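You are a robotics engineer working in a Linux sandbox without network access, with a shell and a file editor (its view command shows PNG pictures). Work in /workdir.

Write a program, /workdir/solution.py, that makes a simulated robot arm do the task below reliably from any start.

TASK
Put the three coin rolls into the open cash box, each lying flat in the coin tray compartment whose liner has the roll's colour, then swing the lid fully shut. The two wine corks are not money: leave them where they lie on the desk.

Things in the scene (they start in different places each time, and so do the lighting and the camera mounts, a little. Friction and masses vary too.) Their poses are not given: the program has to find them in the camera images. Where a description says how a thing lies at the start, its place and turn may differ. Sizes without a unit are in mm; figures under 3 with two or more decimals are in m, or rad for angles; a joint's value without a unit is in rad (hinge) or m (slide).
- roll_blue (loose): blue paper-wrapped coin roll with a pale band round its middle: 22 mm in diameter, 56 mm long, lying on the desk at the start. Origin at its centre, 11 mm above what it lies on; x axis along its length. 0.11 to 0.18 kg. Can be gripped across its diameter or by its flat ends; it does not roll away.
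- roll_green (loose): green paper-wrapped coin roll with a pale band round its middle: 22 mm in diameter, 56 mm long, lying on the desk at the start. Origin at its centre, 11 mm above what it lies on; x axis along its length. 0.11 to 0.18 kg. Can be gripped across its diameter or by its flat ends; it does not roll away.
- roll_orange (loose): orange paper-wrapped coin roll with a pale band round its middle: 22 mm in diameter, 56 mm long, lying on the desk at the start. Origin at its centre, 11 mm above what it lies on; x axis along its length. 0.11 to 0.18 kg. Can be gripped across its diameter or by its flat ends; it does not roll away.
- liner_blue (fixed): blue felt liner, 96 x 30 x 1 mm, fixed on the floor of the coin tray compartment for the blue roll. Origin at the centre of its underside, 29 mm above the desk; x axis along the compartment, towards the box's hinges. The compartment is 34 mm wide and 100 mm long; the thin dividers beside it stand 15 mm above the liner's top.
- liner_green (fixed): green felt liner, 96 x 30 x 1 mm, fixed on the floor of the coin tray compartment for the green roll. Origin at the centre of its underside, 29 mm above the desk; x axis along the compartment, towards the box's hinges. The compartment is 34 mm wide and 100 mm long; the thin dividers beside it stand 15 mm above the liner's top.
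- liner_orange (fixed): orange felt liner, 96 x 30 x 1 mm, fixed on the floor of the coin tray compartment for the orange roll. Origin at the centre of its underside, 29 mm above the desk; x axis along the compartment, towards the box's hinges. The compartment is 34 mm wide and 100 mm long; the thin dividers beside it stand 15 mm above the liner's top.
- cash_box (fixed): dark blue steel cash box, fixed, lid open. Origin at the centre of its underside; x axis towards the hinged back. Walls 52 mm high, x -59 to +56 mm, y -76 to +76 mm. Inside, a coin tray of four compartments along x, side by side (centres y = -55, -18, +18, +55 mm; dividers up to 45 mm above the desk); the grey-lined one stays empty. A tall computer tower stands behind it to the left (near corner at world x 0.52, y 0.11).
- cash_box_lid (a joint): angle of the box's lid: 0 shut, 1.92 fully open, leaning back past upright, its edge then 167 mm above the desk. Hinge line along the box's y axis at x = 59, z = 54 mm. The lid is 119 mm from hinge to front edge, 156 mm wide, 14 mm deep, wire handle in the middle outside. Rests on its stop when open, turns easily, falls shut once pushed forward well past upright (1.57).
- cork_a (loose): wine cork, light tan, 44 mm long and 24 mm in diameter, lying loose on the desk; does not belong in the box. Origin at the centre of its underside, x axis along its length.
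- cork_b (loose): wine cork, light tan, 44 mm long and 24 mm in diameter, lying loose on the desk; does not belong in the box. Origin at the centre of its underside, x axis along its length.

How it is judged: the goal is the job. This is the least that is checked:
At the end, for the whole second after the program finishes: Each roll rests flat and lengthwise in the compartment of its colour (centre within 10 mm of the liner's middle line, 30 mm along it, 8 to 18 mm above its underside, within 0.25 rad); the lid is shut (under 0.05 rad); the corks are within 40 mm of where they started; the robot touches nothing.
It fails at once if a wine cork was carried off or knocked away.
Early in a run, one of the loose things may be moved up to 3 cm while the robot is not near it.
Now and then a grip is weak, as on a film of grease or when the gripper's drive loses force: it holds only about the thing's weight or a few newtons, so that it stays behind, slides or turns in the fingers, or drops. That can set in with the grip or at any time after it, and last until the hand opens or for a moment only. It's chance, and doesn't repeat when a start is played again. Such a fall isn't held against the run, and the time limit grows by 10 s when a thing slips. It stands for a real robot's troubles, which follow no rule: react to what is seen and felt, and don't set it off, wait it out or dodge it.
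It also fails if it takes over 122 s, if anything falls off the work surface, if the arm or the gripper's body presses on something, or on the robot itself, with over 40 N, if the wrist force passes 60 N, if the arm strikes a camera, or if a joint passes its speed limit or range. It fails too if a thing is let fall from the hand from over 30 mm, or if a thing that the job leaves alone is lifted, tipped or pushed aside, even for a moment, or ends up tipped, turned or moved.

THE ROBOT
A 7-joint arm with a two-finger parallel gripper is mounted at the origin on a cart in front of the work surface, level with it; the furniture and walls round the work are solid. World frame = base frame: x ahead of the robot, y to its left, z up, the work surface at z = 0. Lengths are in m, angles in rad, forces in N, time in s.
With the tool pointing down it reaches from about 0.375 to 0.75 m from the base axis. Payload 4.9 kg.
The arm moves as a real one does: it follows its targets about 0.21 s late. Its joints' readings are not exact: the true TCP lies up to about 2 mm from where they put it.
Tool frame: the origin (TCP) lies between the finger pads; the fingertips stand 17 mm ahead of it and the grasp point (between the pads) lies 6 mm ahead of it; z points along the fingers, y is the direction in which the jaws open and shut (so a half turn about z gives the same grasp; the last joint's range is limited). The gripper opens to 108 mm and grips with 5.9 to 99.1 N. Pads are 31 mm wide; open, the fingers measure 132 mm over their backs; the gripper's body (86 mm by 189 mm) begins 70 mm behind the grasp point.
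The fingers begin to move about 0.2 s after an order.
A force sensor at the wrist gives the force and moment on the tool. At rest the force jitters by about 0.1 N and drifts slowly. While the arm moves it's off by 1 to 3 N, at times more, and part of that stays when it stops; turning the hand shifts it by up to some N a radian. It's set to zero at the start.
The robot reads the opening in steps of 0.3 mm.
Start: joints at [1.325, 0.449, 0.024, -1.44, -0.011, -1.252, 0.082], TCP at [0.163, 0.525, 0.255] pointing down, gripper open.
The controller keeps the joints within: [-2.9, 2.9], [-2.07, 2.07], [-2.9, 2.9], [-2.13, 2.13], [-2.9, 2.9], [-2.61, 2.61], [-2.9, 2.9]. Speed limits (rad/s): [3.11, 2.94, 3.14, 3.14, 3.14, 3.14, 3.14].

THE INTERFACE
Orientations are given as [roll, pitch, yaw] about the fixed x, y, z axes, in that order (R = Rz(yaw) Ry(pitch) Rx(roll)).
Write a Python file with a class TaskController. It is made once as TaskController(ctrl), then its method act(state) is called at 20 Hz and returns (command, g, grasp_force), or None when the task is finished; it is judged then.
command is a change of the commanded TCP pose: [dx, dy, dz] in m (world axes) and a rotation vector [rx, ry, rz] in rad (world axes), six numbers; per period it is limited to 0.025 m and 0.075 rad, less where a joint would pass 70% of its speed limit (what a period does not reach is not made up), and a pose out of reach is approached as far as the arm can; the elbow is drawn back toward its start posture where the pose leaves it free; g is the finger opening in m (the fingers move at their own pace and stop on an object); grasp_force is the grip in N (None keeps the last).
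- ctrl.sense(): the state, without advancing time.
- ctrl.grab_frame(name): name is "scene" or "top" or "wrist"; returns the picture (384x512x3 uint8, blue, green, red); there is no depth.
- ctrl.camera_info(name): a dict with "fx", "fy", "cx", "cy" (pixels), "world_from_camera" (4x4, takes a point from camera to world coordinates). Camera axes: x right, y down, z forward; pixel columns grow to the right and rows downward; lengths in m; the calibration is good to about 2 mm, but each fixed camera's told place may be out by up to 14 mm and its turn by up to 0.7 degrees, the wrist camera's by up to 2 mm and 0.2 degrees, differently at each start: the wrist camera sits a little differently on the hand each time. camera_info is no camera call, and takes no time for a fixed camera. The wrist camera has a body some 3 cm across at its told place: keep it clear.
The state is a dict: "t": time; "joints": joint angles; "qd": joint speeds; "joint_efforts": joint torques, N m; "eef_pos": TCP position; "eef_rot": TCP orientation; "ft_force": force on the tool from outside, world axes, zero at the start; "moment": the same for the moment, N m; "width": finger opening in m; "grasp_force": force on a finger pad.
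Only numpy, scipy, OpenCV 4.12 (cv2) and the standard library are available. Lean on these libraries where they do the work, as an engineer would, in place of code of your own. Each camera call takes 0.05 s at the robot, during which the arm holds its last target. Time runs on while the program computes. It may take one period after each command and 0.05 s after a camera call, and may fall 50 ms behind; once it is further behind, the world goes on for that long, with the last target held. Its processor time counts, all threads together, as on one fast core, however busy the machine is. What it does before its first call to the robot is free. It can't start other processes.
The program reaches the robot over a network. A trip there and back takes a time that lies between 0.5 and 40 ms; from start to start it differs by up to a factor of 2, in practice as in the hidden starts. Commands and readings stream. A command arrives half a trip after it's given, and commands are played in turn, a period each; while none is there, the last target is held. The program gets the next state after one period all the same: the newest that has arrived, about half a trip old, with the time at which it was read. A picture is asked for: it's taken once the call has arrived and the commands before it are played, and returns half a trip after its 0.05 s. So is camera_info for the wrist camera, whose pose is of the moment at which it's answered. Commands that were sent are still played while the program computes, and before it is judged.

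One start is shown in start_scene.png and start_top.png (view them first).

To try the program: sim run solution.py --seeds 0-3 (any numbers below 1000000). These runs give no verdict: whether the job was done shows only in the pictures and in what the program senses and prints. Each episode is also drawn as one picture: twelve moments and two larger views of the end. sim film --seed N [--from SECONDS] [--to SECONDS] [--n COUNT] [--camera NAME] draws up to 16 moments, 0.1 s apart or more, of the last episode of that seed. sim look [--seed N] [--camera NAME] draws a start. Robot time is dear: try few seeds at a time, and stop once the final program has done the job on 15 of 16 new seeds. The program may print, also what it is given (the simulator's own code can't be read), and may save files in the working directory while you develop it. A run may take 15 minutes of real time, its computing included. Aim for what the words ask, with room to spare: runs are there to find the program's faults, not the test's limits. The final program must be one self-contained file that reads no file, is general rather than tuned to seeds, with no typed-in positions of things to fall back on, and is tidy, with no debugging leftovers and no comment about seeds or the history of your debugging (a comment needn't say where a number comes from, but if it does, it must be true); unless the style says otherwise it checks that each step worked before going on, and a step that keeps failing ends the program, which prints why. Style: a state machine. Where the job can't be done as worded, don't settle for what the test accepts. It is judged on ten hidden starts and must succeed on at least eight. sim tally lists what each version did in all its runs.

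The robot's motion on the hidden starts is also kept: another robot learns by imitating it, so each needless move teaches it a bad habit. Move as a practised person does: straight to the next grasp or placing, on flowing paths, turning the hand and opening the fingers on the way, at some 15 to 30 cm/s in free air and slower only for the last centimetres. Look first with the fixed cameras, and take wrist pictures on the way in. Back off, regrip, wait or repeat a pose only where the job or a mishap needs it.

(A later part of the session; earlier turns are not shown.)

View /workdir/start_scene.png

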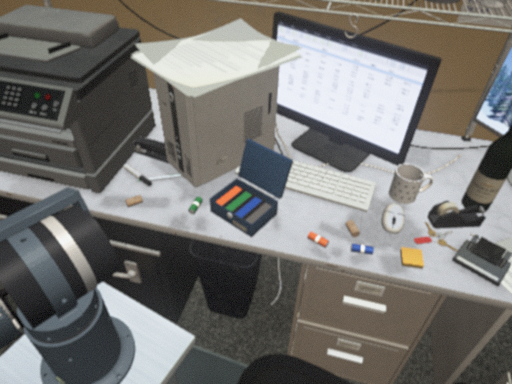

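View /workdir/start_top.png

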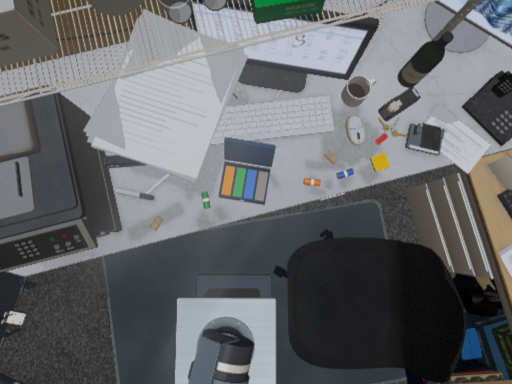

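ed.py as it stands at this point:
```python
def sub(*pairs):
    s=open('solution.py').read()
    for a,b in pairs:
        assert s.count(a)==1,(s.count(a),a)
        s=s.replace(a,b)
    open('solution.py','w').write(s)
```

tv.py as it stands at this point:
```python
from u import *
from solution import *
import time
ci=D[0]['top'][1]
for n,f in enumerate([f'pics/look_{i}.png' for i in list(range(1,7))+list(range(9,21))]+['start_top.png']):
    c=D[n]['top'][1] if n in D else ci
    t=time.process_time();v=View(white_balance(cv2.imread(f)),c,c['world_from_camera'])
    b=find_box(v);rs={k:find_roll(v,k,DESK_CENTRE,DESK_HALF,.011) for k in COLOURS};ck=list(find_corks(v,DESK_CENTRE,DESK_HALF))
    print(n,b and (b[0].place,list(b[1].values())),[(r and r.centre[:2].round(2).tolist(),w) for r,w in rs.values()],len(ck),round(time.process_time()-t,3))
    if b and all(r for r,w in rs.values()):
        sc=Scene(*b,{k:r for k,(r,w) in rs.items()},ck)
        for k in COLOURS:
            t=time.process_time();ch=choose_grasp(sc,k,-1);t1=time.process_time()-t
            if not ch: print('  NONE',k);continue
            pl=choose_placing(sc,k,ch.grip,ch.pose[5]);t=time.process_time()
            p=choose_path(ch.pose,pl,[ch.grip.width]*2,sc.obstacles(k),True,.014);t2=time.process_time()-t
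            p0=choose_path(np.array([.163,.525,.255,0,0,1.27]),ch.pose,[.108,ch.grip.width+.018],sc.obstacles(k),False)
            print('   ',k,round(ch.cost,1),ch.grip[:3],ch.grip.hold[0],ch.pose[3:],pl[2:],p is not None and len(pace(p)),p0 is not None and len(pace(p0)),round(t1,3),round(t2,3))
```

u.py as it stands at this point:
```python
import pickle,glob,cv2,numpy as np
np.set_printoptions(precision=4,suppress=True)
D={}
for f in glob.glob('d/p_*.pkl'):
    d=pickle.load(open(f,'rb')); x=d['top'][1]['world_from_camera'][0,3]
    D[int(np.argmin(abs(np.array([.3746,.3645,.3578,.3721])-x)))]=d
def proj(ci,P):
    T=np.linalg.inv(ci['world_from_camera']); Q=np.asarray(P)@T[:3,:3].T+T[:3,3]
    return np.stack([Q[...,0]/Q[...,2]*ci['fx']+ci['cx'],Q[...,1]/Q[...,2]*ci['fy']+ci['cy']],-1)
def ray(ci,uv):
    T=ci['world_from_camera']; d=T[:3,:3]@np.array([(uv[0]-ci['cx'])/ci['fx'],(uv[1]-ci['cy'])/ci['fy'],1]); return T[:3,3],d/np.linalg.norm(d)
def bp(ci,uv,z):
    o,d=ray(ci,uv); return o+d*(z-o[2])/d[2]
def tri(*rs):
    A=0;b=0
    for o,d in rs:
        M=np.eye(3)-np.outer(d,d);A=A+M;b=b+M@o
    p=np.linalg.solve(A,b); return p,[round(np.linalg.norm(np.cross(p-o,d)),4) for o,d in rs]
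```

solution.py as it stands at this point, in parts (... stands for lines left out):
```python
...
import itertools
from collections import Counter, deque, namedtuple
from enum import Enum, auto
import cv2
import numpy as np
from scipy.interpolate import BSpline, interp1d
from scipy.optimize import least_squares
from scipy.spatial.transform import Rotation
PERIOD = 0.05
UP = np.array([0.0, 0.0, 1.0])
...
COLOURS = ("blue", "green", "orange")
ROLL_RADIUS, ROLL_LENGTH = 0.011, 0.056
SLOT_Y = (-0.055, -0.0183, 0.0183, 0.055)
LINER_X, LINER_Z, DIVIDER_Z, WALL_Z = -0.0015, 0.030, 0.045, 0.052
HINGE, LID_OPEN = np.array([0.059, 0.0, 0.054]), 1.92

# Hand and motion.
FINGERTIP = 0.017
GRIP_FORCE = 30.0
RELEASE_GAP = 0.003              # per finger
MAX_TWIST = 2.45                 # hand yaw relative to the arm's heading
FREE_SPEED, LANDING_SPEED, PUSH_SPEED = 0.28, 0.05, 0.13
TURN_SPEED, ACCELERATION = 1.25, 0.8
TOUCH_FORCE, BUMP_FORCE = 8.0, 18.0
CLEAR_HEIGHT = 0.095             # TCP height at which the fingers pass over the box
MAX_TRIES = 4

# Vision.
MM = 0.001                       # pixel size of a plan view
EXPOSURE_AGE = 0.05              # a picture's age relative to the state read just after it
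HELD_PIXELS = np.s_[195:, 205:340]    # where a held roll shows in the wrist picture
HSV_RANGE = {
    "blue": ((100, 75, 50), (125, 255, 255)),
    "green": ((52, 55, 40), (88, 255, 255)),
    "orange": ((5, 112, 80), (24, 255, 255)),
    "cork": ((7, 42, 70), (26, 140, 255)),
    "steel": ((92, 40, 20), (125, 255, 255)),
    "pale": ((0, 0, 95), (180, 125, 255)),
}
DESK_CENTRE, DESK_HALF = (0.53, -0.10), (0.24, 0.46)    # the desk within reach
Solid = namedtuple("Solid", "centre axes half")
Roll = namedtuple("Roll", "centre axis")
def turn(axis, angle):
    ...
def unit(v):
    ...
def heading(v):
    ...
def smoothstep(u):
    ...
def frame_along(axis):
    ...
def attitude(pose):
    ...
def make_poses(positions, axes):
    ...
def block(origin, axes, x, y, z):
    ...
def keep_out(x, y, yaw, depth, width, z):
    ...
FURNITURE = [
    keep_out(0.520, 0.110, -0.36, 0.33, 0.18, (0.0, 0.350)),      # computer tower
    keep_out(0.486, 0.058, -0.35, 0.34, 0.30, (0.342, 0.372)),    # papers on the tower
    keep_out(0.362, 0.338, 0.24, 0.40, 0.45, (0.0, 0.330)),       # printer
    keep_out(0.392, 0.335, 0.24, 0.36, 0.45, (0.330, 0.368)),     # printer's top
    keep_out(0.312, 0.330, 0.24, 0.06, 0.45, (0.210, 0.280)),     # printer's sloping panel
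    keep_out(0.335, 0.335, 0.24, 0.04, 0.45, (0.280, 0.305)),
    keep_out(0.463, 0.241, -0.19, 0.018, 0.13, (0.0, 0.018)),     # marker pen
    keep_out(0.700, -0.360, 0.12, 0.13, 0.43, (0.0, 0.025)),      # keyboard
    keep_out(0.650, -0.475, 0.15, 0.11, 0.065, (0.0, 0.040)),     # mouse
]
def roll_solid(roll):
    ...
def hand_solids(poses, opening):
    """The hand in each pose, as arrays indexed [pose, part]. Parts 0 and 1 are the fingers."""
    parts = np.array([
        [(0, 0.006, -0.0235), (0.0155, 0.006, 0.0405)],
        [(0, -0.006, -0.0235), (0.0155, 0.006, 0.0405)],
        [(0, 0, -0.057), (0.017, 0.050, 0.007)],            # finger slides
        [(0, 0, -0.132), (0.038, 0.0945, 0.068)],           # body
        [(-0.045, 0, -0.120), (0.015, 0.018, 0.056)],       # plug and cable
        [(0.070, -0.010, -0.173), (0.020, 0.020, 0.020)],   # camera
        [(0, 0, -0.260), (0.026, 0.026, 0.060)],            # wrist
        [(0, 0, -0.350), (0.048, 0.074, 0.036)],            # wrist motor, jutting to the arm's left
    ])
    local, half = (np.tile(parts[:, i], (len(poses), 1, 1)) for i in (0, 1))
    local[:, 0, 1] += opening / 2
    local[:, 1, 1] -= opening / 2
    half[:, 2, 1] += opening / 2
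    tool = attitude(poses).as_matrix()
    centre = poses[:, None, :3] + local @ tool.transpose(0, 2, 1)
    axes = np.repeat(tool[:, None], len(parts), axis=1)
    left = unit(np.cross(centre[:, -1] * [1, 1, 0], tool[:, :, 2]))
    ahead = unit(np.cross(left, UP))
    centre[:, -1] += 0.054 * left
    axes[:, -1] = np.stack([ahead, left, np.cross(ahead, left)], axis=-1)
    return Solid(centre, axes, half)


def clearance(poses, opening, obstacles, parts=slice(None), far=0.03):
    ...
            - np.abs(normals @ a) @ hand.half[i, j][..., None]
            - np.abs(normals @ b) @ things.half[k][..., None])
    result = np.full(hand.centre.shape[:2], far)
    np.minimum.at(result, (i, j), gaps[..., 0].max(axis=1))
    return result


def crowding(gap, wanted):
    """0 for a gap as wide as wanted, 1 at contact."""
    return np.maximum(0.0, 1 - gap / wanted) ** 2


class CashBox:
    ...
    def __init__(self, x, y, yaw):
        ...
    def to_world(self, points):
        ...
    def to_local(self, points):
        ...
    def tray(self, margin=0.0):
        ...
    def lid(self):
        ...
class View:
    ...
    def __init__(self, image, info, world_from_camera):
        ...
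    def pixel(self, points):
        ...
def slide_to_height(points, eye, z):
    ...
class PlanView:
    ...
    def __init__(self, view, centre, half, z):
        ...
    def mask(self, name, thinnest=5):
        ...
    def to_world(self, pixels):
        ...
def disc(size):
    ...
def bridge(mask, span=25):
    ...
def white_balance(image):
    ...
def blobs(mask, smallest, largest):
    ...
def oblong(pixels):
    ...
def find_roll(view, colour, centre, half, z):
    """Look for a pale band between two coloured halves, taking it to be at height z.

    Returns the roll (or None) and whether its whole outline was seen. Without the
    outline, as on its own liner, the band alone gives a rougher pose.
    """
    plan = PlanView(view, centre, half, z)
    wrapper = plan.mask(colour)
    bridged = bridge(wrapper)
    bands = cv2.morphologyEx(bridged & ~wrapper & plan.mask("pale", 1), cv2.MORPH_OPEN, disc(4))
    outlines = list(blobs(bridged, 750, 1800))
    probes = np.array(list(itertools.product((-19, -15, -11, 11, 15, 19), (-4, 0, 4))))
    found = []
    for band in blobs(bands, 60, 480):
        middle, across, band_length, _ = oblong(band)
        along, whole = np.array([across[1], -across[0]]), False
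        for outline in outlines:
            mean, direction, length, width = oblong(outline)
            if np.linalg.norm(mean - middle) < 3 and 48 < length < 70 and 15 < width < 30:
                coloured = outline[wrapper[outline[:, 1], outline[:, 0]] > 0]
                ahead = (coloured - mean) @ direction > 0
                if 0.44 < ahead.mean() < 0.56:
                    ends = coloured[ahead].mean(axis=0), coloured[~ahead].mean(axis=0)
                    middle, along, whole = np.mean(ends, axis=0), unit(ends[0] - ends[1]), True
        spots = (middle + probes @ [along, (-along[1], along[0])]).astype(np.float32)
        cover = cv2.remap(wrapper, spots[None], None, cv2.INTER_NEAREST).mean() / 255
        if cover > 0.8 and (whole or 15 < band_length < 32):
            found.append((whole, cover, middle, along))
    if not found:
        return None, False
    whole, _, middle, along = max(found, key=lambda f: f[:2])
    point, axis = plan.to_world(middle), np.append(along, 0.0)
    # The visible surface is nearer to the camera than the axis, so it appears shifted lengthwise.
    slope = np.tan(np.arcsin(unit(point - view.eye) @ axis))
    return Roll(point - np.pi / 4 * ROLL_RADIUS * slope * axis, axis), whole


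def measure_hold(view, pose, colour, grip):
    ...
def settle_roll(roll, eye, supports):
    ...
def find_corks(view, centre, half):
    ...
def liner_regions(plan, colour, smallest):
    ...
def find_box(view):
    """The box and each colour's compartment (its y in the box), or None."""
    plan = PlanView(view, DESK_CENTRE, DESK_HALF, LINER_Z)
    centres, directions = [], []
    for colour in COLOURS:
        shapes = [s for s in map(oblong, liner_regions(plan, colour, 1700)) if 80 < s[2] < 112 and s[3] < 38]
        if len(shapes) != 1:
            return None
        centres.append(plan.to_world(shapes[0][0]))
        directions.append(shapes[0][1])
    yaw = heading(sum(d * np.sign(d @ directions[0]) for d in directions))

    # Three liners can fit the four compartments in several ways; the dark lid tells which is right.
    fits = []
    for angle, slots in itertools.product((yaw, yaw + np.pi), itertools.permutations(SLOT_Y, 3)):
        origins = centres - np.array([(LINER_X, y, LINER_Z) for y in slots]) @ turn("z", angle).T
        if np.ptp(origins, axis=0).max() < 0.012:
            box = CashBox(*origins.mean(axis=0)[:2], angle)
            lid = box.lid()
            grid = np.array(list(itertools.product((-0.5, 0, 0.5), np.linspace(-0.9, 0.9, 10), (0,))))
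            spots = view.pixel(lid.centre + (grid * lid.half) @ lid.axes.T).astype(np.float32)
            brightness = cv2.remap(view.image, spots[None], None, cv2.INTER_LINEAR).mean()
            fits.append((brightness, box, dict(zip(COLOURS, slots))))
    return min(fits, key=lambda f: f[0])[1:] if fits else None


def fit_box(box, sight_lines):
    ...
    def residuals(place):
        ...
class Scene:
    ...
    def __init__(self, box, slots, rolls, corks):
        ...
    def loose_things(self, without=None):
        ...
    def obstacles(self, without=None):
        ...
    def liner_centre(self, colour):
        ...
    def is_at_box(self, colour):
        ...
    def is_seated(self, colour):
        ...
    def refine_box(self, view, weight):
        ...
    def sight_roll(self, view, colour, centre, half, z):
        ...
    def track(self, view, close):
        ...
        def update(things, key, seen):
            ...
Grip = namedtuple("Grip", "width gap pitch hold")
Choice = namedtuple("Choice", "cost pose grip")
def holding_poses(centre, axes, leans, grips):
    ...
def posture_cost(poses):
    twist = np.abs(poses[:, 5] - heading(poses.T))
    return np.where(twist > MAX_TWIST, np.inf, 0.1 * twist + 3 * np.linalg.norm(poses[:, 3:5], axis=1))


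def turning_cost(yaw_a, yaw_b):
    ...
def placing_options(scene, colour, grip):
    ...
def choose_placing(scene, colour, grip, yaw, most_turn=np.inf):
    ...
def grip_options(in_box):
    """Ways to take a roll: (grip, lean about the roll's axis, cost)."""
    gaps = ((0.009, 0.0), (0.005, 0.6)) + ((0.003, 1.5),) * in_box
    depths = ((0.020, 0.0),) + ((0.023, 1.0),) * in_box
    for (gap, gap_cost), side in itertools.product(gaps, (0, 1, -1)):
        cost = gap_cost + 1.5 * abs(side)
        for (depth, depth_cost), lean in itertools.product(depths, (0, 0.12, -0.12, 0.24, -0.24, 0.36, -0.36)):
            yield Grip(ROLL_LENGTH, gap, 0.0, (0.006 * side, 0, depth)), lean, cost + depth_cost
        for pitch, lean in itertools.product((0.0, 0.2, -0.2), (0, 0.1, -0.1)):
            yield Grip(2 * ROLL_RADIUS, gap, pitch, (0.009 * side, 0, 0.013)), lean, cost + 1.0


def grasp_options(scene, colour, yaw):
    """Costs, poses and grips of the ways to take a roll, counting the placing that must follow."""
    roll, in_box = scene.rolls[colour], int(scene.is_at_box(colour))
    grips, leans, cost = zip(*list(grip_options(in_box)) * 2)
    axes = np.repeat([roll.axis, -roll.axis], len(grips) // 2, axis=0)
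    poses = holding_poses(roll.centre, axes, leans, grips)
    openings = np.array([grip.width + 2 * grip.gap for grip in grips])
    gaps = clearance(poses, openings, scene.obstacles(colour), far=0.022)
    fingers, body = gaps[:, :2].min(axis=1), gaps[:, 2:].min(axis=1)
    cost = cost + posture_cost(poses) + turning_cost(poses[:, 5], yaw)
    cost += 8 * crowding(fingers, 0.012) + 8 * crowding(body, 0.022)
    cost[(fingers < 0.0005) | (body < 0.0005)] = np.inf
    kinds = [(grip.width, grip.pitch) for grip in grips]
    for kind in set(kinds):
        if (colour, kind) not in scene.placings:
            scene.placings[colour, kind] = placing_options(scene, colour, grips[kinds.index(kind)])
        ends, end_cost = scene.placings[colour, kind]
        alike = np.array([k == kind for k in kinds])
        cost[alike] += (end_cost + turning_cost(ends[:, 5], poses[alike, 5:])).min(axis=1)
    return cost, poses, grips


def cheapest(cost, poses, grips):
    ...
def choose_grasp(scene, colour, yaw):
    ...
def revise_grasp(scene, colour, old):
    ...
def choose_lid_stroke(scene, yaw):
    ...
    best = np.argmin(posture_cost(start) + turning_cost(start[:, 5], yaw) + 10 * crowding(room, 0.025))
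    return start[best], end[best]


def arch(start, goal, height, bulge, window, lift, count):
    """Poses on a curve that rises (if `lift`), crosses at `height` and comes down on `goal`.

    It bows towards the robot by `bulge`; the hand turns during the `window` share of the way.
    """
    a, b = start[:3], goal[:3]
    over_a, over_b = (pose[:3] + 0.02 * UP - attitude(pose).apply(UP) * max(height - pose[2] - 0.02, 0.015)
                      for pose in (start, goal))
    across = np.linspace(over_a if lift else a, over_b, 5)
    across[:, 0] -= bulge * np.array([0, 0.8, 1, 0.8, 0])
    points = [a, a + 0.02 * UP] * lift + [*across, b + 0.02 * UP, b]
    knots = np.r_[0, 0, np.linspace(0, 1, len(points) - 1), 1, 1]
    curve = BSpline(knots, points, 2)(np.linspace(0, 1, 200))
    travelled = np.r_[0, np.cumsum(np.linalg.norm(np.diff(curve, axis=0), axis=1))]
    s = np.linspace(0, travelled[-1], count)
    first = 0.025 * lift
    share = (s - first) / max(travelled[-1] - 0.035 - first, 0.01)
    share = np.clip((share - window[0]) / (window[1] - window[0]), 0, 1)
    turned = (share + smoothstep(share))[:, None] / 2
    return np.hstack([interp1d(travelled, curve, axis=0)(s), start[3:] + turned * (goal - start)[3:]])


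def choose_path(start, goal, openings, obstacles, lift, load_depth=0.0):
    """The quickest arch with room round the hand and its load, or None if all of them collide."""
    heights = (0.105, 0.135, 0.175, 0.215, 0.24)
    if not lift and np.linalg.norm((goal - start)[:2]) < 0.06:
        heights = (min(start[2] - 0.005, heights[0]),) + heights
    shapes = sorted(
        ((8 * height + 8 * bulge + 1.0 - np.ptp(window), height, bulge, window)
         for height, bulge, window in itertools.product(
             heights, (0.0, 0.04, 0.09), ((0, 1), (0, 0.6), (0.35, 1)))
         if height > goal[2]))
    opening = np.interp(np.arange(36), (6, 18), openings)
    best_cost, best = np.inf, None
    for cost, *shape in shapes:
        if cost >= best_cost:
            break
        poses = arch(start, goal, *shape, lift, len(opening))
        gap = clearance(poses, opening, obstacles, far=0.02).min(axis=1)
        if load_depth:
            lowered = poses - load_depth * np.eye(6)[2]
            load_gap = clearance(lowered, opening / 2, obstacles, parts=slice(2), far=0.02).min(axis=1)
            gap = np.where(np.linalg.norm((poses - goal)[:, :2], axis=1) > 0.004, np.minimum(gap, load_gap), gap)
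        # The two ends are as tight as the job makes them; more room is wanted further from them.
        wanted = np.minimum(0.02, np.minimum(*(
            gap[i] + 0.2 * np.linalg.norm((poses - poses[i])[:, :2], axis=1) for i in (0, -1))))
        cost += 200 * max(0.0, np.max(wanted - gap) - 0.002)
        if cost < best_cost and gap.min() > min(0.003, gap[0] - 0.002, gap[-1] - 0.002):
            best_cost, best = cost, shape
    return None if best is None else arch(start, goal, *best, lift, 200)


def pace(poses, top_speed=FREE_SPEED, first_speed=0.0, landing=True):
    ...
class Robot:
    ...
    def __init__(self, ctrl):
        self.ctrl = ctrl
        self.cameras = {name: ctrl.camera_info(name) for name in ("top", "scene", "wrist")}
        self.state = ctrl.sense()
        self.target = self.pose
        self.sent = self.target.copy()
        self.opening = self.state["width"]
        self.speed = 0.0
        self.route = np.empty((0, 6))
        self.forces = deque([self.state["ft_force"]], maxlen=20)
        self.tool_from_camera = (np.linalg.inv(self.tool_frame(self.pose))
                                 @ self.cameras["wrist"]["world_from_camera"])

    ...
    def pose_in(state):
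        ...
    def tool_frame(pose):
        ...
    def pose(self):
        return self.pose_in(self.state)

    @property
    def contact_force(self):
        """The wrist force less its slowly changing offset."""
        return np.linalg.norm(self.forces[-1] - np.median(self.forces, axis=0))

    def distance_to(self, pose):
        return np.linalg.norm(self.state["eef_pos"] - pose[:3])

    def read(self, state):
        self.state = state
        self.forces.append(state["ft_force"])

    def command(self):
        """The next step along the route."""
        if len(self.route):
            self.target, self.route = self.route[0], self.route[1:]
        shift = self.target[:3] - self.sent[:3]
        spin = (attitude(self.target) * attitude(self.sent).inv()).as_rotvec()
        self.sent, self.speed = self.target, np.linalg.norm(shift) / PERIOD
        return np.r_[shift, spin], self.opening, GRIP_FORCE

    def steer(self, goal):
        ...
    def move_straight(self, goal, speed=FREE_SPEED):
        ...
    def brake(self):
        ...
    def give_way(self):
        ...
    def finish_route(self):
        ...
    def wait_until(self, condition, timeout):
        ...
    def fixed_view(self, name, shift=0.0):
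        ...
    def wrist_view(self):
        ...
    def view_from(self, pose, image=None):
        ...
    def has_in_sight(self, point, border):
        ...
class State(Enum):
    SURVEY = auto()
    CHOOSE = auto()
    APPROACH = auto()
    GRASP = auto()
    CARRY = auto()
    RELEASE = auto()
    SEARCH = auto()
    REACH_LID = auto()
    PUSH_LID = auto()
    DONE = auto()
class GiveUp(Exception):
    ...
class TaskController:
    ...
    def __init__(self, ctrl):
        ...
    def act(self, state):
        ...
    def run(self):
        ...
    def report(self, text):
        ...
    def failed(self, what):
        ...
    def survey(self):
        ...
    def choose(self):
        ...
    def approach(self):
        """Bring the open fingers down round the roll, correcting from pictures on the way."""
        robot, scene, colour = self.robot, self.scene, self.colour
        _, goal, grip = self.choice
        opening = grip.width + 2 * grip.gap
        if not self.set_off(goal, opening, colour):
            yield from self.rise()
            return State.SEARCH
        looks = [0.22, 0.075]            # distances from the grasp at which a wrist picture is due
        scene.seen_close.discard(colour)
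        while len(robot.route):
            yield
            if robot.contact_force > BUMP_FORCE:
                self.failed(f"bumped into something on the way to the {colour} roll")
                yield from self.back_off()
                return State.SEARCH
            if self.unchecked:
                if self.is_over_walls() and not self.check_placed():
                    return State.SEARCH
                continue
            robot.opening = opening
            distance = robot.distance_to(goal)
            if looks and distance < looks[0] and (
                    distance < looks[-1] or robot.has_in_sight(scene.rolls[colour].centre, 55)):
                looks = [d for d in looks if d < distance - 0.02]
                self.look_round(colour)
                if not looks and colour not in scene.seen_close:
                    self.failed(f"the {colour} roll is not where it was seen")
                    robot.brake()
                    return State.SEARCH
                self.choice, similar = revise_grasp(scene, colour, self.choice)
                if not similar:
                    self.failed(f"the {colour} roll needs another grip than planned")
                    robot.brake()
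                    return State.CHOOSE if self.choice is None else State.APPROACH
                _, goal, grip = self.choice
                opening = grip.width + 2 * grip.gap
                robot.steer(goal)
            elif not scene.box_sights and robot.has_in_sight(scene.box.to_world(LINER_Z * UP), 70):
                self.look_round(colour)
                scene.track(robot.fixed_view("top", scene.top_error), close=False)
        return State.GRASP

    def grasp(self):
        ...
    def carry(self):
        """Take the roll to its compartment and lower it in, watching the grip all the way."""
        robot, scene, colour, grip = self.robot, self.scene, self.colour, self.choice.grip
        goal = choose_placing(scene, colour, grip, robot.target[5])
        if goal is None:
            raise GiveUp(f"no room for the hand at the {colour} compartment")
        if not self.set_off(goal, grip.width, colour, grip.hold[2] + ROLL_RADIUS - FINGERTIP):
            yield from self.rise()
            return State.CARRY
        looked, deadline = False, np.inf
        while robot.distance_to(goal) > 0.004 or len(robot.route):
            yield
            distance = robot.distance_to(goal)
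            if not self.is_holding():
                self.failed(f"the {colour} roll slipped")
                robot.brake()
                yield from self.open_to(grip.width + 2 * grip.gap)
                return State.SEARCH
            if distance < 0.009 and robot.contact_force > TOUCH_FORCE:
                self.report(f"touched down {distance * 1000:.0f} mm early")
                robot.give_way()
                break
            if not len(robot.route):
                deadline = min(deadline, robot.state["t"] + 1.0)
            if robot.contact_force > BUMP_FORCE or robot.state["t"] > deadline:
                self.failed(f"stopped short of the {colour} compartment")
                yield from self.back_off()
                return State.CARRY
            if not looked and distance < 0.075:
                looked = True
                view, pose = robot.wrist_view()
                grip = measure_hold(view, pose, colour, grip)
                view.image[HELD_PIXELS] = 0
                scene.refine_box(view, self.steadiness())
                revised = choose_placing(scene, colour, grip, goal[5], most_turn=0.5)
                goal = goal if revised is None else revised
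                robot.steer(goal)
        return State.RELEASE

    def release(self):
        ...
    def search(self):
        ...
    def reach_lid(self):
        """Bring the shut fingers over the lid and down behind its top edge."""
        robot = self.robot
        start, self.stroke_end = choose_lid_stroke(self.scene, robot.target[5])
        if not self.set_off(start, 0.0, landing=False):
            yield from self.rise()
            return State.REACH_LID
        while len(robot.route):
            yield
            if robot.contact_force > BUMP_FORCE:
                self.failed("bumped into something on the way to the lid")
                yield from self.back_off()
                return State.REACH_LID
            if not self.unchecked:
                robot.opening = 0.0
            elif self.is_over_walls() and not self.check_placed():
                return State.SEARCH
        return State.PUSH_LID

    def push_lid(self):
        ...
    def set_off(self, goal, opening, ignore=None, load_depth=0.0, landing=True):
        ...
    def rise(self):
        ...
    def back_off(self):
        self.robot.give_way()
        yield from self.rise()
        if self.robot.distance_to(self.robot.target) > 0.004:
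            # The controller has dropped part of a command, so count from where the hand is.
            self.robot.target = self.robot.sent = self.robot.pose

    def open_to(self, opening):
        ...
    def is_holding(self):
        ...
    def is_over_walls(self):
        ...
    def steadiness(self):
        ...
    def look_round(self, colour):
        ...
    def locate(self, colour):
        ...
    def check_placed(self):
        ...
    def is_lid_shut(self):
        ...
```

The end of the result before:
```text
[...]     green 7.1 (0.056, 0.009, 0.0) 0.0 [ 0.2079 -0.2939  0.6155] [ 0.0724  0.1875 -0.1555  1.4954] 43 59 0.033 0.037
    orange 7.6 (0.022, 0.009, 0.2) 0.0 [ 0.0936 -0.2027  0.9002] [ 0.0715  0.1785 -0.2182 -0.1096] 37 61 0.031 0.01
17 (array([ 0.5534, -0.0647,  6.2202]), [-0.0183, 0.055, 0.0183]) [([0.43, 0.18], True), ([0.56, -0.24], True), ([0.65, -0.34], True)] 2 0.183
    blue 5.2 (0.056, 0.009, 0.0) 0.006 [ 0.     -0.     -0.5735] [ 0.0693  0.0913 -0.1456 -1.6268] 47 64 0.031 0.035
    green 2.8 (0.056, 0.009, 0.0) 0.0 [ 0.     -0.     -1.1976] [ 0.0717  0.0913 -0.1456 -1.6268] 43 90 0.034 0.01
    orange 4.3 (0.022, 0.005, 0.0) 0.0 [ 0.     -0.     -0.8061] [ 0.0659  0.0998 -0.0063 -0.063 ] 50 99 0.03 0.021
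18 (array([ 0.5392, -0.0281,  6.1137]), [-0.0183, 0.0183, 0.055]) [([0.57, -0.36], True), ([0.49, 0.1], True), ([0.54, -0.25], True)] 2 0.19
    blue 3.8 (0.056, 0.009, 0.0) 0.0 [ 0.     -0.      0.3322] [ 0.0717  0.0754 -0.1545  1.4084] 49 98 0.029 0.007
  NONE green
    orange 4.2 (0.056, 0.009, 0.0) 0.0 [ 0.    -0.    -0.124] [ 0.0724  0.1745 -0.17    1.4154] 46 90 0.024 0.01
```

```bash
cd /workdir; python3 - <<'E'
from ed import sub
sub(("across[:, 0] -= bulge * np.array([0, 0.8, 1, 0.8, 0])","across[:, :2] += np.outer((0, 0.8, 1, 0.8, 0), bulge)"),
("It bows towards the robot by `bulge`","It bows sideways by `bulge`"),
("8 * bulge + 1.0","8 * np.hypot(*bulge) + 1.0"),
('''itertools.product(
             heights, (0.0, 0.04, 0.09), ((0, 1), (0, 0.6), (0.35, 1)))''','itertools.product(heights, bulges, ((0, 1), (0, 0.6), (0.35, 1)))'),
("    shapes = sorted(","    bulges = ((0, 0), (-0.04, 0), (-0.09, 0), (-0.03, -0.06), (-0.08, -0.10), (-0.15, -0.12))\n    shapes = sorted("),
('''    gaps = ((0.009, 0.0), (0.005, 0.6)) + ((0.003, 1.5),) * in_box
''','''    gaps = ((0.008, 0.0), (0.0045, 0.6)) + ((0.003, 1.5),) * in_box
'''),
("(0.009 * side, 0, 0.013)","(0.014 * side, 0, 0.013)"),
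("    cost[(fingers < 0.0005) | (body < 0.0005)] = np.inf\n","""    # Until the wrist camera has seen the roll, an overlap may be only the top camera's error.
    cost[gaps.min(axis=1) < (0.0005 if colour in scene.seen_close else -0.012)] = np.inf
"""),
('''            if looks and distance < looks[0] and (
                    distance < looks[-1] or robot.has_in_sight(scene.rolls[colour].centre, 55)):''','''            if looks and distance < looks[0] and (
                    distance < looks[-1] or robot.has_in_sight(scene.rolls[colour].centre, 45)):'''),
)
E
cat > hook.py <<'E'

# ---- dev harness
import pickle, time
np.set_printoptions(precision=4,suppress=True,linewidth=200)
_Base=TaskController
class TaskController(_Base):
    def __init__(s,ctrl):
        super().__init__(ctrl); s.log=[]; s.pics=[]; r=s.robot
        s.name='%05d'%int(abs(r.cameras['top']['world_from_camera'][:3,3].sum()*1e6)%1e5); print('id',s.name)
        wv,fv=r.wrist_view,r.fixed_view
        def w():
            v,p=wv(); s.pics.append(('wrist',r.state['t'],ctrl.sense()['t'],v.image,p,s.colour,s.cur)); return v,p
        def f(n,sh=0.0):
            v=fv(n,sh); s.pics.append((n,r.state['t'],0,v.image,sh,s.colour,s.cur)); return v
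        r.wrist_view,r.fixed_view=w,f
        for n in 'survey choose approach grasp carry release search reach_lid push_lid'.split():
            def mk(n,h):
                def g():
                    s.cur=n; s.t0=r.state['t']
                    if VERBOSE or n in ('search','grasp','release'):
                        x=''
                        if n in('approach','grasp'): x=f"{s.colour} c{s.choice.cost:.1f} {s.choice.pose} {s.choice.grip[:3]} {s.choice.grip.hold}"
                        if n=='release': x=f"{s.scene.box.to_local(r.pose[:3])} {r.pose[3:]} w{r.state['width']:.4f} F{r.contact_force:.1f}"
                        print(f"{r.state['t']:5.1f} [{n}] {x}")
                    return h()
                return g
            setattr(s,n,mk(n,getattr(s,n)))
    def look_round(s,c):
        res=super().look_round(c); ro=s.scene.rolls[c]
        if VERBOSE: print('     look',round(s.robot.speed,2),c in s.scene.seen_close,ro.centre,round(heading(ro.axis)%np.pi,3),'box',s.scene.box.place)
        return res
    def act(s,st):
        t=time.process_time(); out=super().act(st); s.log.append((st,out,s.cur,time.process_time()-t,s.robot.target))
        if out is None: pickle.dump((s.log,s.pics,s.robot.cameras,s.robot.tool_from_camera,s.scene and (s.scene.box.place,s.scene.slots)),open(f'd/r_{s.name}.pkl','wb'))
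        return out if out is None else TWEAK(s,out)
E
cat > mk.sh <<'E'
#!/bin/bash
(cat solution.py; echo "VERBOSE=${1:-0}"; echo "TWEAK=lambda s,o:o"; cat hook.py $2) > dev.py
E
chmod +x mk.sh; OMP_NUM_THREADS=1 python3 tv.py | grep -E "False|NONE"; ./mk.sh 1; sim run dev.py --seeds 0
```

```text
seed 0: stopped at 4.03 s: the force at the wrist passed 60 N (4.03 s, 0.16 s of it while the program computed)
  peaks (forces smoothed over 0.04 s; joint_speed as a share of its limit): {'wrist_N': 60.88, 'joint_speed': 0.69}
  printed:
    id 81925
      0.0 [survey] 
      0.0 [choose] 
      0.0 [approach] green c2.4 [ 0.5692 -0.2027  0.031   0.     -0.      1.2668] (0.056, 0.008, 0.0) (0.0, 0, 0.02)
         look 0.28 False [ 0.5587 -0.2036  0.011 ] 2.838 box [ 0.5117 -0.0387  5.9842]
seed 0 drawn, picture: /workdir/pics/film_6_0.png
1 run
```

```bash
cd /workdir; sim film --seed 0 --from 1.8 --to 4.03 --n 12 --camera top
```

View /workdir/pics/film_6_0.png

```text
picture: /workdir/pics/part_0_0.png
```

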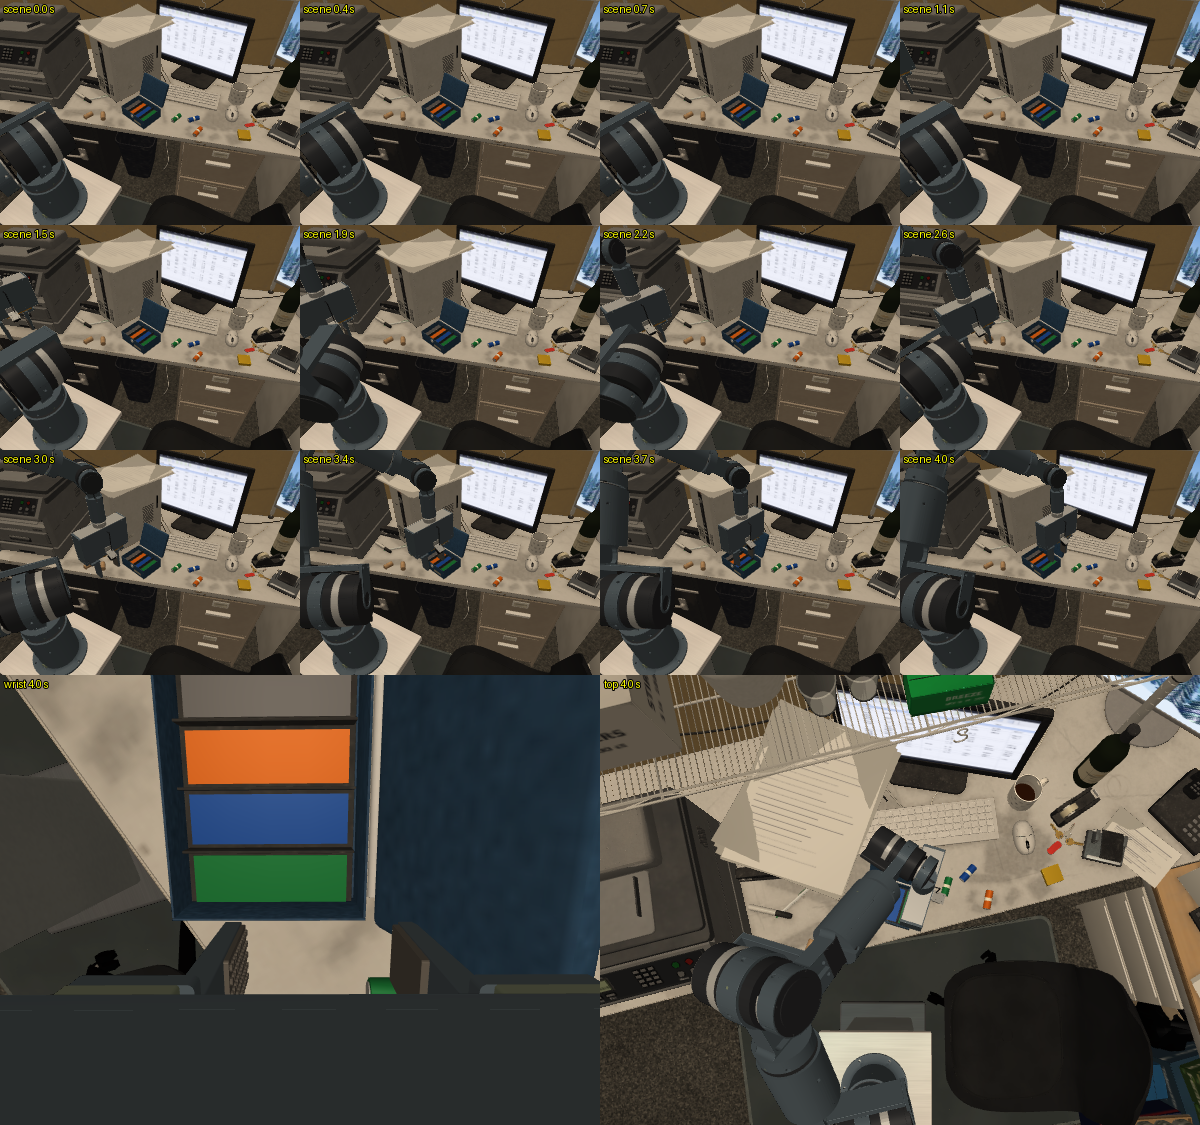

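```bash
cd /workdir; cat > kin.py <<'E'
from u import *
from scipy.spatial.transform import Rotation as Rot
SG=(1,1,1,-1,1,-1,1);LIM=np.array([2.9,2.07,2.9,2.13,2.9,2.61,2.9]);VM=np.array([3.11,2.94]+[3.14]*5)
Q0=np.array([1.325,0.449,0.024,-1.44,-0.011,-1.252,0.082])
OFF=[(0,0,.307),(0,.0834,.4593),(0,-.0726,0),(0,0,.3648),(0,-.0505,0),(0,0,.35),(0,0,0)]
def fk(q):
    R=np.eye(3);p=np.zeros(3);A=[];O=[]
    for i in range(7):
        c,s=np.cos(q[i]),np.sin(q[i]*SG[i]);A.append(R[:,1 if i%2 else 2]*SG[i]);O.append(p)
        R=R@(np.array([[c,0,s],[0,1,0],[-s,0,c]]) if i%2 else np.array([[c,-s,0],[s,c,0],[0,0,1]]));p=p+R@OFF[i]
    A=np.array(A);return p,R,np.vstack([np.cross(A,p-np.array(O)).T,A.T])
def step(q,u,k=.03):
    for _ in range(3):
        J=fk(q)[2];P=np.linalg.pinv(J);q=q+P@u/3+(np.eye(7)-P@J)@(Q0-q)*k/3
    return q
if __name__=='__main__':
    L,S=pickle.load(open('d/e.pkl','rb'))
    for k in (0,.01,.03,.06,.1,.2,.4,.8):
        q=Q0;e=[]
        for i in range(len(L)-6):
            q=step(q,L[i][1][0],k);e.append(q-L[i+5][0]['joints'])
        print(k,np.sqrt(np.mean(np.square(e),0)))
    from solution import *
    c=D[0]['top'][1];v=View(white_balance(D[0]['top'][0]),c,c['world_from_camera'])
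    sc=Scene(*find_box(v),{k:find_roll(v,k,DESK_CENTRE,DESK_HALF,.011)[0] for k in COLOURS},[])
    s=np.array([.163,.525,.255,0,0,1.27]);ch=choose_grasp(sc,'green',1.27);r=pace(choose_path(s,ch.pose,[.108,.072],sc.obstacles('green'),False));q=Q0
    for i,t in enumerate(r):
        q1=step(q,np.r_[t[:3]-s[:3],(attitude(t)*attitude(s).inv()).as_rotvec()],.1);s=t
        if i%5==0:print(t[:3],sc.box.to_local(t[:3]),q1.round(2),round((abs(q1-q)/.05/VM).max(),2))
        q=q1
E
python3 kin.py
```

```text
0 [0.205  0.1297 0.3539 0.0856 0.28   0.061  0.2221]
0.01 [0.2033 0.129  0.3486 0.0837 0.2738 0.0606 0.2185]
0.03 [0.2077 0.1285 0.3518 0.0844 0.2736 0.0591 0.2194]
0.06 [0.2096 0.1263 0.3521 0.0848 0.2721 0.0569 0.2187]
0.1 [0.2102 0.125  0.3518 0.0849 0.2712 0.0558 0.2183]
0.2 [0.2105 0.1238 0.3516 0.085  0.2706 0.0549 0.218 ]
0.4 [0.2106 0.1233 0.3514 0.0851 0.2704 0.0545 0.2178]
0.8 [0.2106 0.1231 0.3513 0.0851 0.2703 0.0544 0.2178]
[0.1629 0.5228 0.2547] [-0.5088  0.4295  0.2547] [ 1.33  0.45  0.02 -1.45 -0.01 -1.25  0.08] 0.05
[0.1608 0.4896 0.2502] [-0.5009  0.3972  0.2502] [ 1.33  0.39 -0.   -1.55  0.   -1.2   0.06] 0.21
[0.1578 0.4216 0.2409] [-0.4837  0.3314  0.2409] [ 1.34  0.27 -0.05 -1.75  0.01 -1.12  0.02] 0.24
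[0.1567 0.3525 0.2311] [-0.4644  0.2651  0.2311] [ 1.34  0.16 -0.1  -1.92  0.02 -1.06 -0.03] 0.21
[0.1585 0.2835 0.2211] [-0.4423  0.1996  0.2211] [ 1.33  0.06 -0.15 -2.08  0.01 -1.01 -0.1 ] 0.18
[0.1646 0.2148 0.2106] [-0.4161  0.1358  0.2106] [ 1.3  -0.04 -0.22 -2.2  -0.01 -0.98 -0.18] 0.15
[0.1792 0.1476 0.1994] [-0.3824  0.0759  0.1994] [ 1.25 -0.11 -0.33 -2.29 -0.04 -0.95 -0.33] 0.23
[0.2048 0.0839 0.1874] [-0.3391  0.0226  0.1874] [ 1.17 -0.1  -0.5  -2.32 -0.06 -0.91 -0.57] 0.36
[0.2375 0.0236 0.175 ] [-0.29   -0.0254  0.175 ] [ 0.99  0.03 -0.67 -2.27  0.02 -0.84 -0.96] 0.6
[ 0.2774 -0.0323  0.1625] [-0.2355 -0.067   0.1625] [ 0.6   0.18 -0.61 -2.2   0.15 -0.8  -1.37] 0.53
[ 0.325  -0.0816  0.1501] [-0.1754 -0.1     0.1501] [ 0.26  0.29 -0.47 -2.1   0.19 -0.79 -1.59] 0.37
[ 0.3806 -0.1218  0.138 ] [-0.1104 -0.122   0.138 ] [ 0.04  0.4  -0.33 -1.97  0.18 -0.81 -1.66] 0.24
[ 0.4419 -0.153   0.1266] [-0.0426 -0.1337  0.1266] [-0.1   0.5  -0.22 -1.82  0.14 -0.84 -1.65] 0.21
[ 0.5058 -0.1781  0.1141] [ 0.0258 -0.1389  0.1141] [-0.19  0.61 -0.12 -1.64  0.09 -0.9  -1.62] 0.23
[ 0.5611 -0.1995  0.0919] [ 0.085  -0.143   0.0919] [-0.26  0.72 -0.04 -1.48  0.04 -0.94 -1.58] 0.14
[ 0.5692 -0.2027  0.0596] [ 0.0937 -0.1436  0.0596] [-0.29  0.76  0.   -1.49  0.   -0.89 -1.55] 0.07
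[ 0.5692 -0.2027  0.0434] [ 0.0937 -0.1436  0.0434] [-0.31  0.78  0.03 -1.51 -0.03 -0.86 -1.53] 0.03
[ 0.5692 -0.2027  0.0335] [ 0.0937 -0.1436  0.0335] [-0.32  0.79  0.05 -1.52 -0.05 -0.83 -1.51] 0.02
```

```bash
cd /workdir; python3 - <<'E'
from ed import sub
sub(("MAX_TWIST = 2.45 ","SHOULDER, WRIST_LENGTH = np.array([0.0, 0.0, 0.307]), 0.35\nWRIST_REACH = (0.405, 0.80)      # from the shoulder\nMAX_TWIST = 2.45 "),
('''     # mouse
]
''','''     # mouse
]
ROUND_PRINTER = np.array([(0.205, 0.33, 0.25), (0.30, 0.20, 0.225)])    # the way in from the arm's start
'''),
("[(0, 0, -0.350), (0.048, 0.074, 0.036)],            #","[(0, 0, -WRIST_LENGTH), (0.048, 0.074, 0.036)],     #"),
('def crowding(','''def spare_reach(poses):
    """How far the wrist is from the nearer limit of the arm's reach."""
    reach = np.linalg.norm(poses[:, :3] - WRIST_LENGTH * attitude(poses).apply(UP) - SHOULDER, axis=1)
    return np.minimum(reach - WRIST_REACH[0], WRIST_REACH[1] - reach)


def crowding('''),
('''    return np.where(twist > MAX_TWIST, np.inf, 0.1 * twist + 3 * np.linalg.norm(poses[:, 3:5], axis=1))
''','''    spare = spare_reach(poses)
    cost = 0.1 * twist + 3 * np.linalg.norm(poses[:, 3:5], axis=1) + 4 * crowding(spare, 0.04)
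    return np.where((twist > MAX_TWIST) | (spare < 0), np.inf, cost)
'''),
('''    across = np.linspace(over_a if lift else a, over_b, 5)
''','''    lead = [a, a + 0.02 * UP, over_a] if lift else [a]
    if heading(a) > heading(ROUND_PRINTER[0]):
        lead += list(ROUND_PRINTER)
    across = np.linspace(lead[-1], over_b, 5)[1:]
'''),
("np.outer((0, 0.8, 1, 0.8, 0), bulge)\n","np.outer((0.8, 1, 0.8, 0), bulge)\n"),
("[a, a + 0.02 * UP] * lift + [*across,","[*lead, *across,"),
("bulges = ((0, 0), (-0.04, 0), (-0.09, 0), (-0.03, -0.06), (-0.08, -0.10), (-0.15, -0.12))","bulges = ((0, 0), (0.03, 0), (-0.03, 0), (-0.07, 0), (0, -0.05), (-0.05, -0.09))"),
("        if load_depth:\n","        gap = np.minimum(gap, spare_reach(poses))\n        if load_depth:\n"),
("        self.tool_from_camera =","        self.trail = deque([(-1.0, self.target)], maxlen=16)     # the targets lately sent, with their times\n        self.stray = 0.0                                         # the hand's distance from that trail\n        self.slack = np.zeros(6)                                 # correction due with the next command\n        self.tool_from_camera ="),
('''        self.state = state
        self.forces.append(state["ft_force"])
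''','''        """Take in a state, and make up by degrees for any part of the commands that the arm has dropped."""
        self.state = state
        self.forces.append(state["ft_force"])
        times, targets = zip(*self.trail)
        moments = state["t"] - np.linspace(*LAG_RANGE, 60)
        due = np.column_stack([np.interp(moments, times, column) for column in np.transpose(targets)])
        errors = due - self.pose
        sizes = np.linalg.norm(errors * POSE_SCALE, axis=1)
        self.stray = sizes.min()
        excess = self.stray - 0.001 - 0.06 * np.linalg.norm((due[0] - due[-1]) * POSE_SCALE)
        if excess > 0 and self.contact_force < TOUCH_FORCE / 2:
            self.slack = 0.1 * excess / self.stray * errors[sizes.argmin()]
'''),
('''        shift = self.target[:3] - self.sent[:3]
        spin = (attitude(self.target) * attitude(self.sent).inv()).as_rotvec()
        self.sent, self.speed = self.target, np.linalg.norm(shift) / PERIOD
''','''        last = self.trail[-1][1] - self.slack
        shift = self.target[:3] - last[:3]
        spin = (attitude(self.target) * attitude(last).inv()).as_rotvec()
        self.trail.append((self.ctrl.sense()["t"], self.target))
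        self.speed, self.slack = np.linalg.norm(shift) / PERIOD, np.zeros(6)
'''),
("        self.sent = self.target.copy()\n",""),
('''        if self.robot.distance_to(self.robot.target) > 0.004:
            # The controller has dropped part of a command, so count from where the hand is.
            self.robot.target = self.robot.sent = self.robot.pose
''',''),
("TOUCH_FORCE, BUMP","LAG_RANGE = (0.15, 0.45)         # of the readings behind the commands\nPOSE_SCALE = np.array([1, 1, 1, 0.1, 0.1, 0.1])    # from a change of pose to the hand's movement\nTOUCH_FORCE, BUMP"),
("    def distance_to(",'''    @property
    def is_hindered(self):
        return self.contact_force > BUMP_FORCE or self.stray > 0.018

    def distance_to('''),
("bumped into something on the way to the {colour}","hindered on the way to the {colour}"),("bumped into something on the way to the lid","hindered on the way to the lid"),
)
s=open('solution.py').read().replace('robot.contact_force > BUMP_FORCE','robot.is_hindered');open('solution.py','w').write(s)
s=open('hook.py').read().replace("s.robot.target))","s.robot.target,s.robot.stray,s.robot.contact_force))").replace("        if out is None: pickle","        if out is None: print('max stray %.4f force %.1f q4 %.2f q7 %.2f'%(max(l[5] for l in s.log),max(l[6] for l in s.log),min(l[0]['joints'][3] for l in s.log),max(abs(l[0]['joints'][6]) for l in s.log)))\n        if out is None: pickle");open('hook.py','w').write(s)
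E
OMP_NUM_THREADS=1 python3 tv.py | grep -E "False|NONE"; ./mk.sh 1; sim run dev.py --seeds 0
```

```text
    orange 22.6 (0.022, 0.008, 0.0) -0.014 [ 0.0615 -0.0789  2.2329] [ 0.071   0.     -0.     -0.1479] False 62 0.036 0.281
    green 6.7 (0.022, 0.008, -0.2) 0.0 [ 0.2029  0.0933 -0.6719] [0.0722 0.2503 0.2572 0.228 ] False 60 0.037 0.321
    blue 9.9 (0.056, 0.008, 0.0) 0.006 [ 0.0316  0.2379 -0.132 ] [ 0.0722  0.1567 -0.1865  1.3158] 50 False 0.036 0.311
seed 0: ran (24.12 s, 0.15 s of it while the program computed)
  peaks (forces smoothed over 0.04 s; joint_speed as a share of its limit): {'wrist_N': 9.64, 'joint_speed': 0.32}
  printed:
    id 81925
      0.0 [survey] 
      0.0 [choose] 
      0.0 [approach] green c2.4 [ 0.5692 -0.2027  0.031   0.     -0.      1.2668] (0.056, 0.008, 0.0) (0.0, 0, 0.02)
         look 0.28 False [ 0.5578 -0.2049  0.011 ] 2.838 box [ 0.5108 -0.04    5.9911]
         look 0.27 True [ 0.5603 -0.2042  0.011 ] 2.848 box [ 0.5122 -0.0398  5.9896]
         look 0.13 True [ 0.5604 -0.203   0.011 ] 2.849 box [ 0.5123 -0.039   5.9868]
      4.8 [grasp] green c2.4 [ 0.5604 -0.203   0.031   0.     -0.      1.2779] (0.056, 0.008, 0.0) (0.0, 0, 0.02)
      5.2 [carry] 
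      7.4 [release] [-0.0082 -0.0547  0.0717] [ 0.0551 -0.1621  1.2792] w0.0558 F0.4
      7.7 [choose] 
      7.7 [approach] orange c2.6 [ 0.5203 -0.3234  0.031   0.     -0.      1.3623] (0.056, 0.008, 0.0) (0.0, 0, 0.02)
      8.1 s  the green roll lies in its compartment
         look 0.19 True [ 0.5227 -0.3236  0.011 ] 2.934 box [ 0.5123 -0.0387  5.9849]
      9.9 [grasp] orange c2.6 [ 0.5227 -0.3236  0.031   0.     -0.      1.3633] (0.056, 0.008, 0.0) (0.0, 0, 0.02)
     10.3 [carry] 
     12.9 [release] [-0.0081  0.0141  0.0741] [ 0.0552 -0.1618  1.28  ] w0.0555 F0.9
     13.2 [choose] 
     13.2 [approach] blue c3.0 [ 0.6006 -0.2662  0.031   0.     -0.      0.8377] (0.056, 0.008, 0.0) (0.0, 0, 0.02)
     13.7 s  the orange roll lies in its compartment
         look 0.23 True [ 0.6002 -0.2652  0.011 ] 2.401 box [ 0.5124 -0.0383  5.9884]
     15.8 [grasp] blue c2.7 [ 0.6002 -0.2652  0.031   0.     -0.      0.8307] (0.056, 0.008, 0.0) (0.0, 0, 0.02)
     16.2 [carry] 
     18.5 [release] [-0.0081 -0.0209  0.0742] [ 0.0557 -0.1614  1.2827] w0.0555 F1.0
     18.8 [choose] 
     18.8 [reach_lid] 
     19.2 s  the blue roll lies in its compartment
     20.7 [push_lid] 
     22.8 s  done: the rolls are in their compartments and the lid is shut
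    max stray 0.0073 force 11.0 q4 -1.97 q7 1.86
seed 0 drawn, picture: /workdir/pics/film_7_0.png
1 run
```

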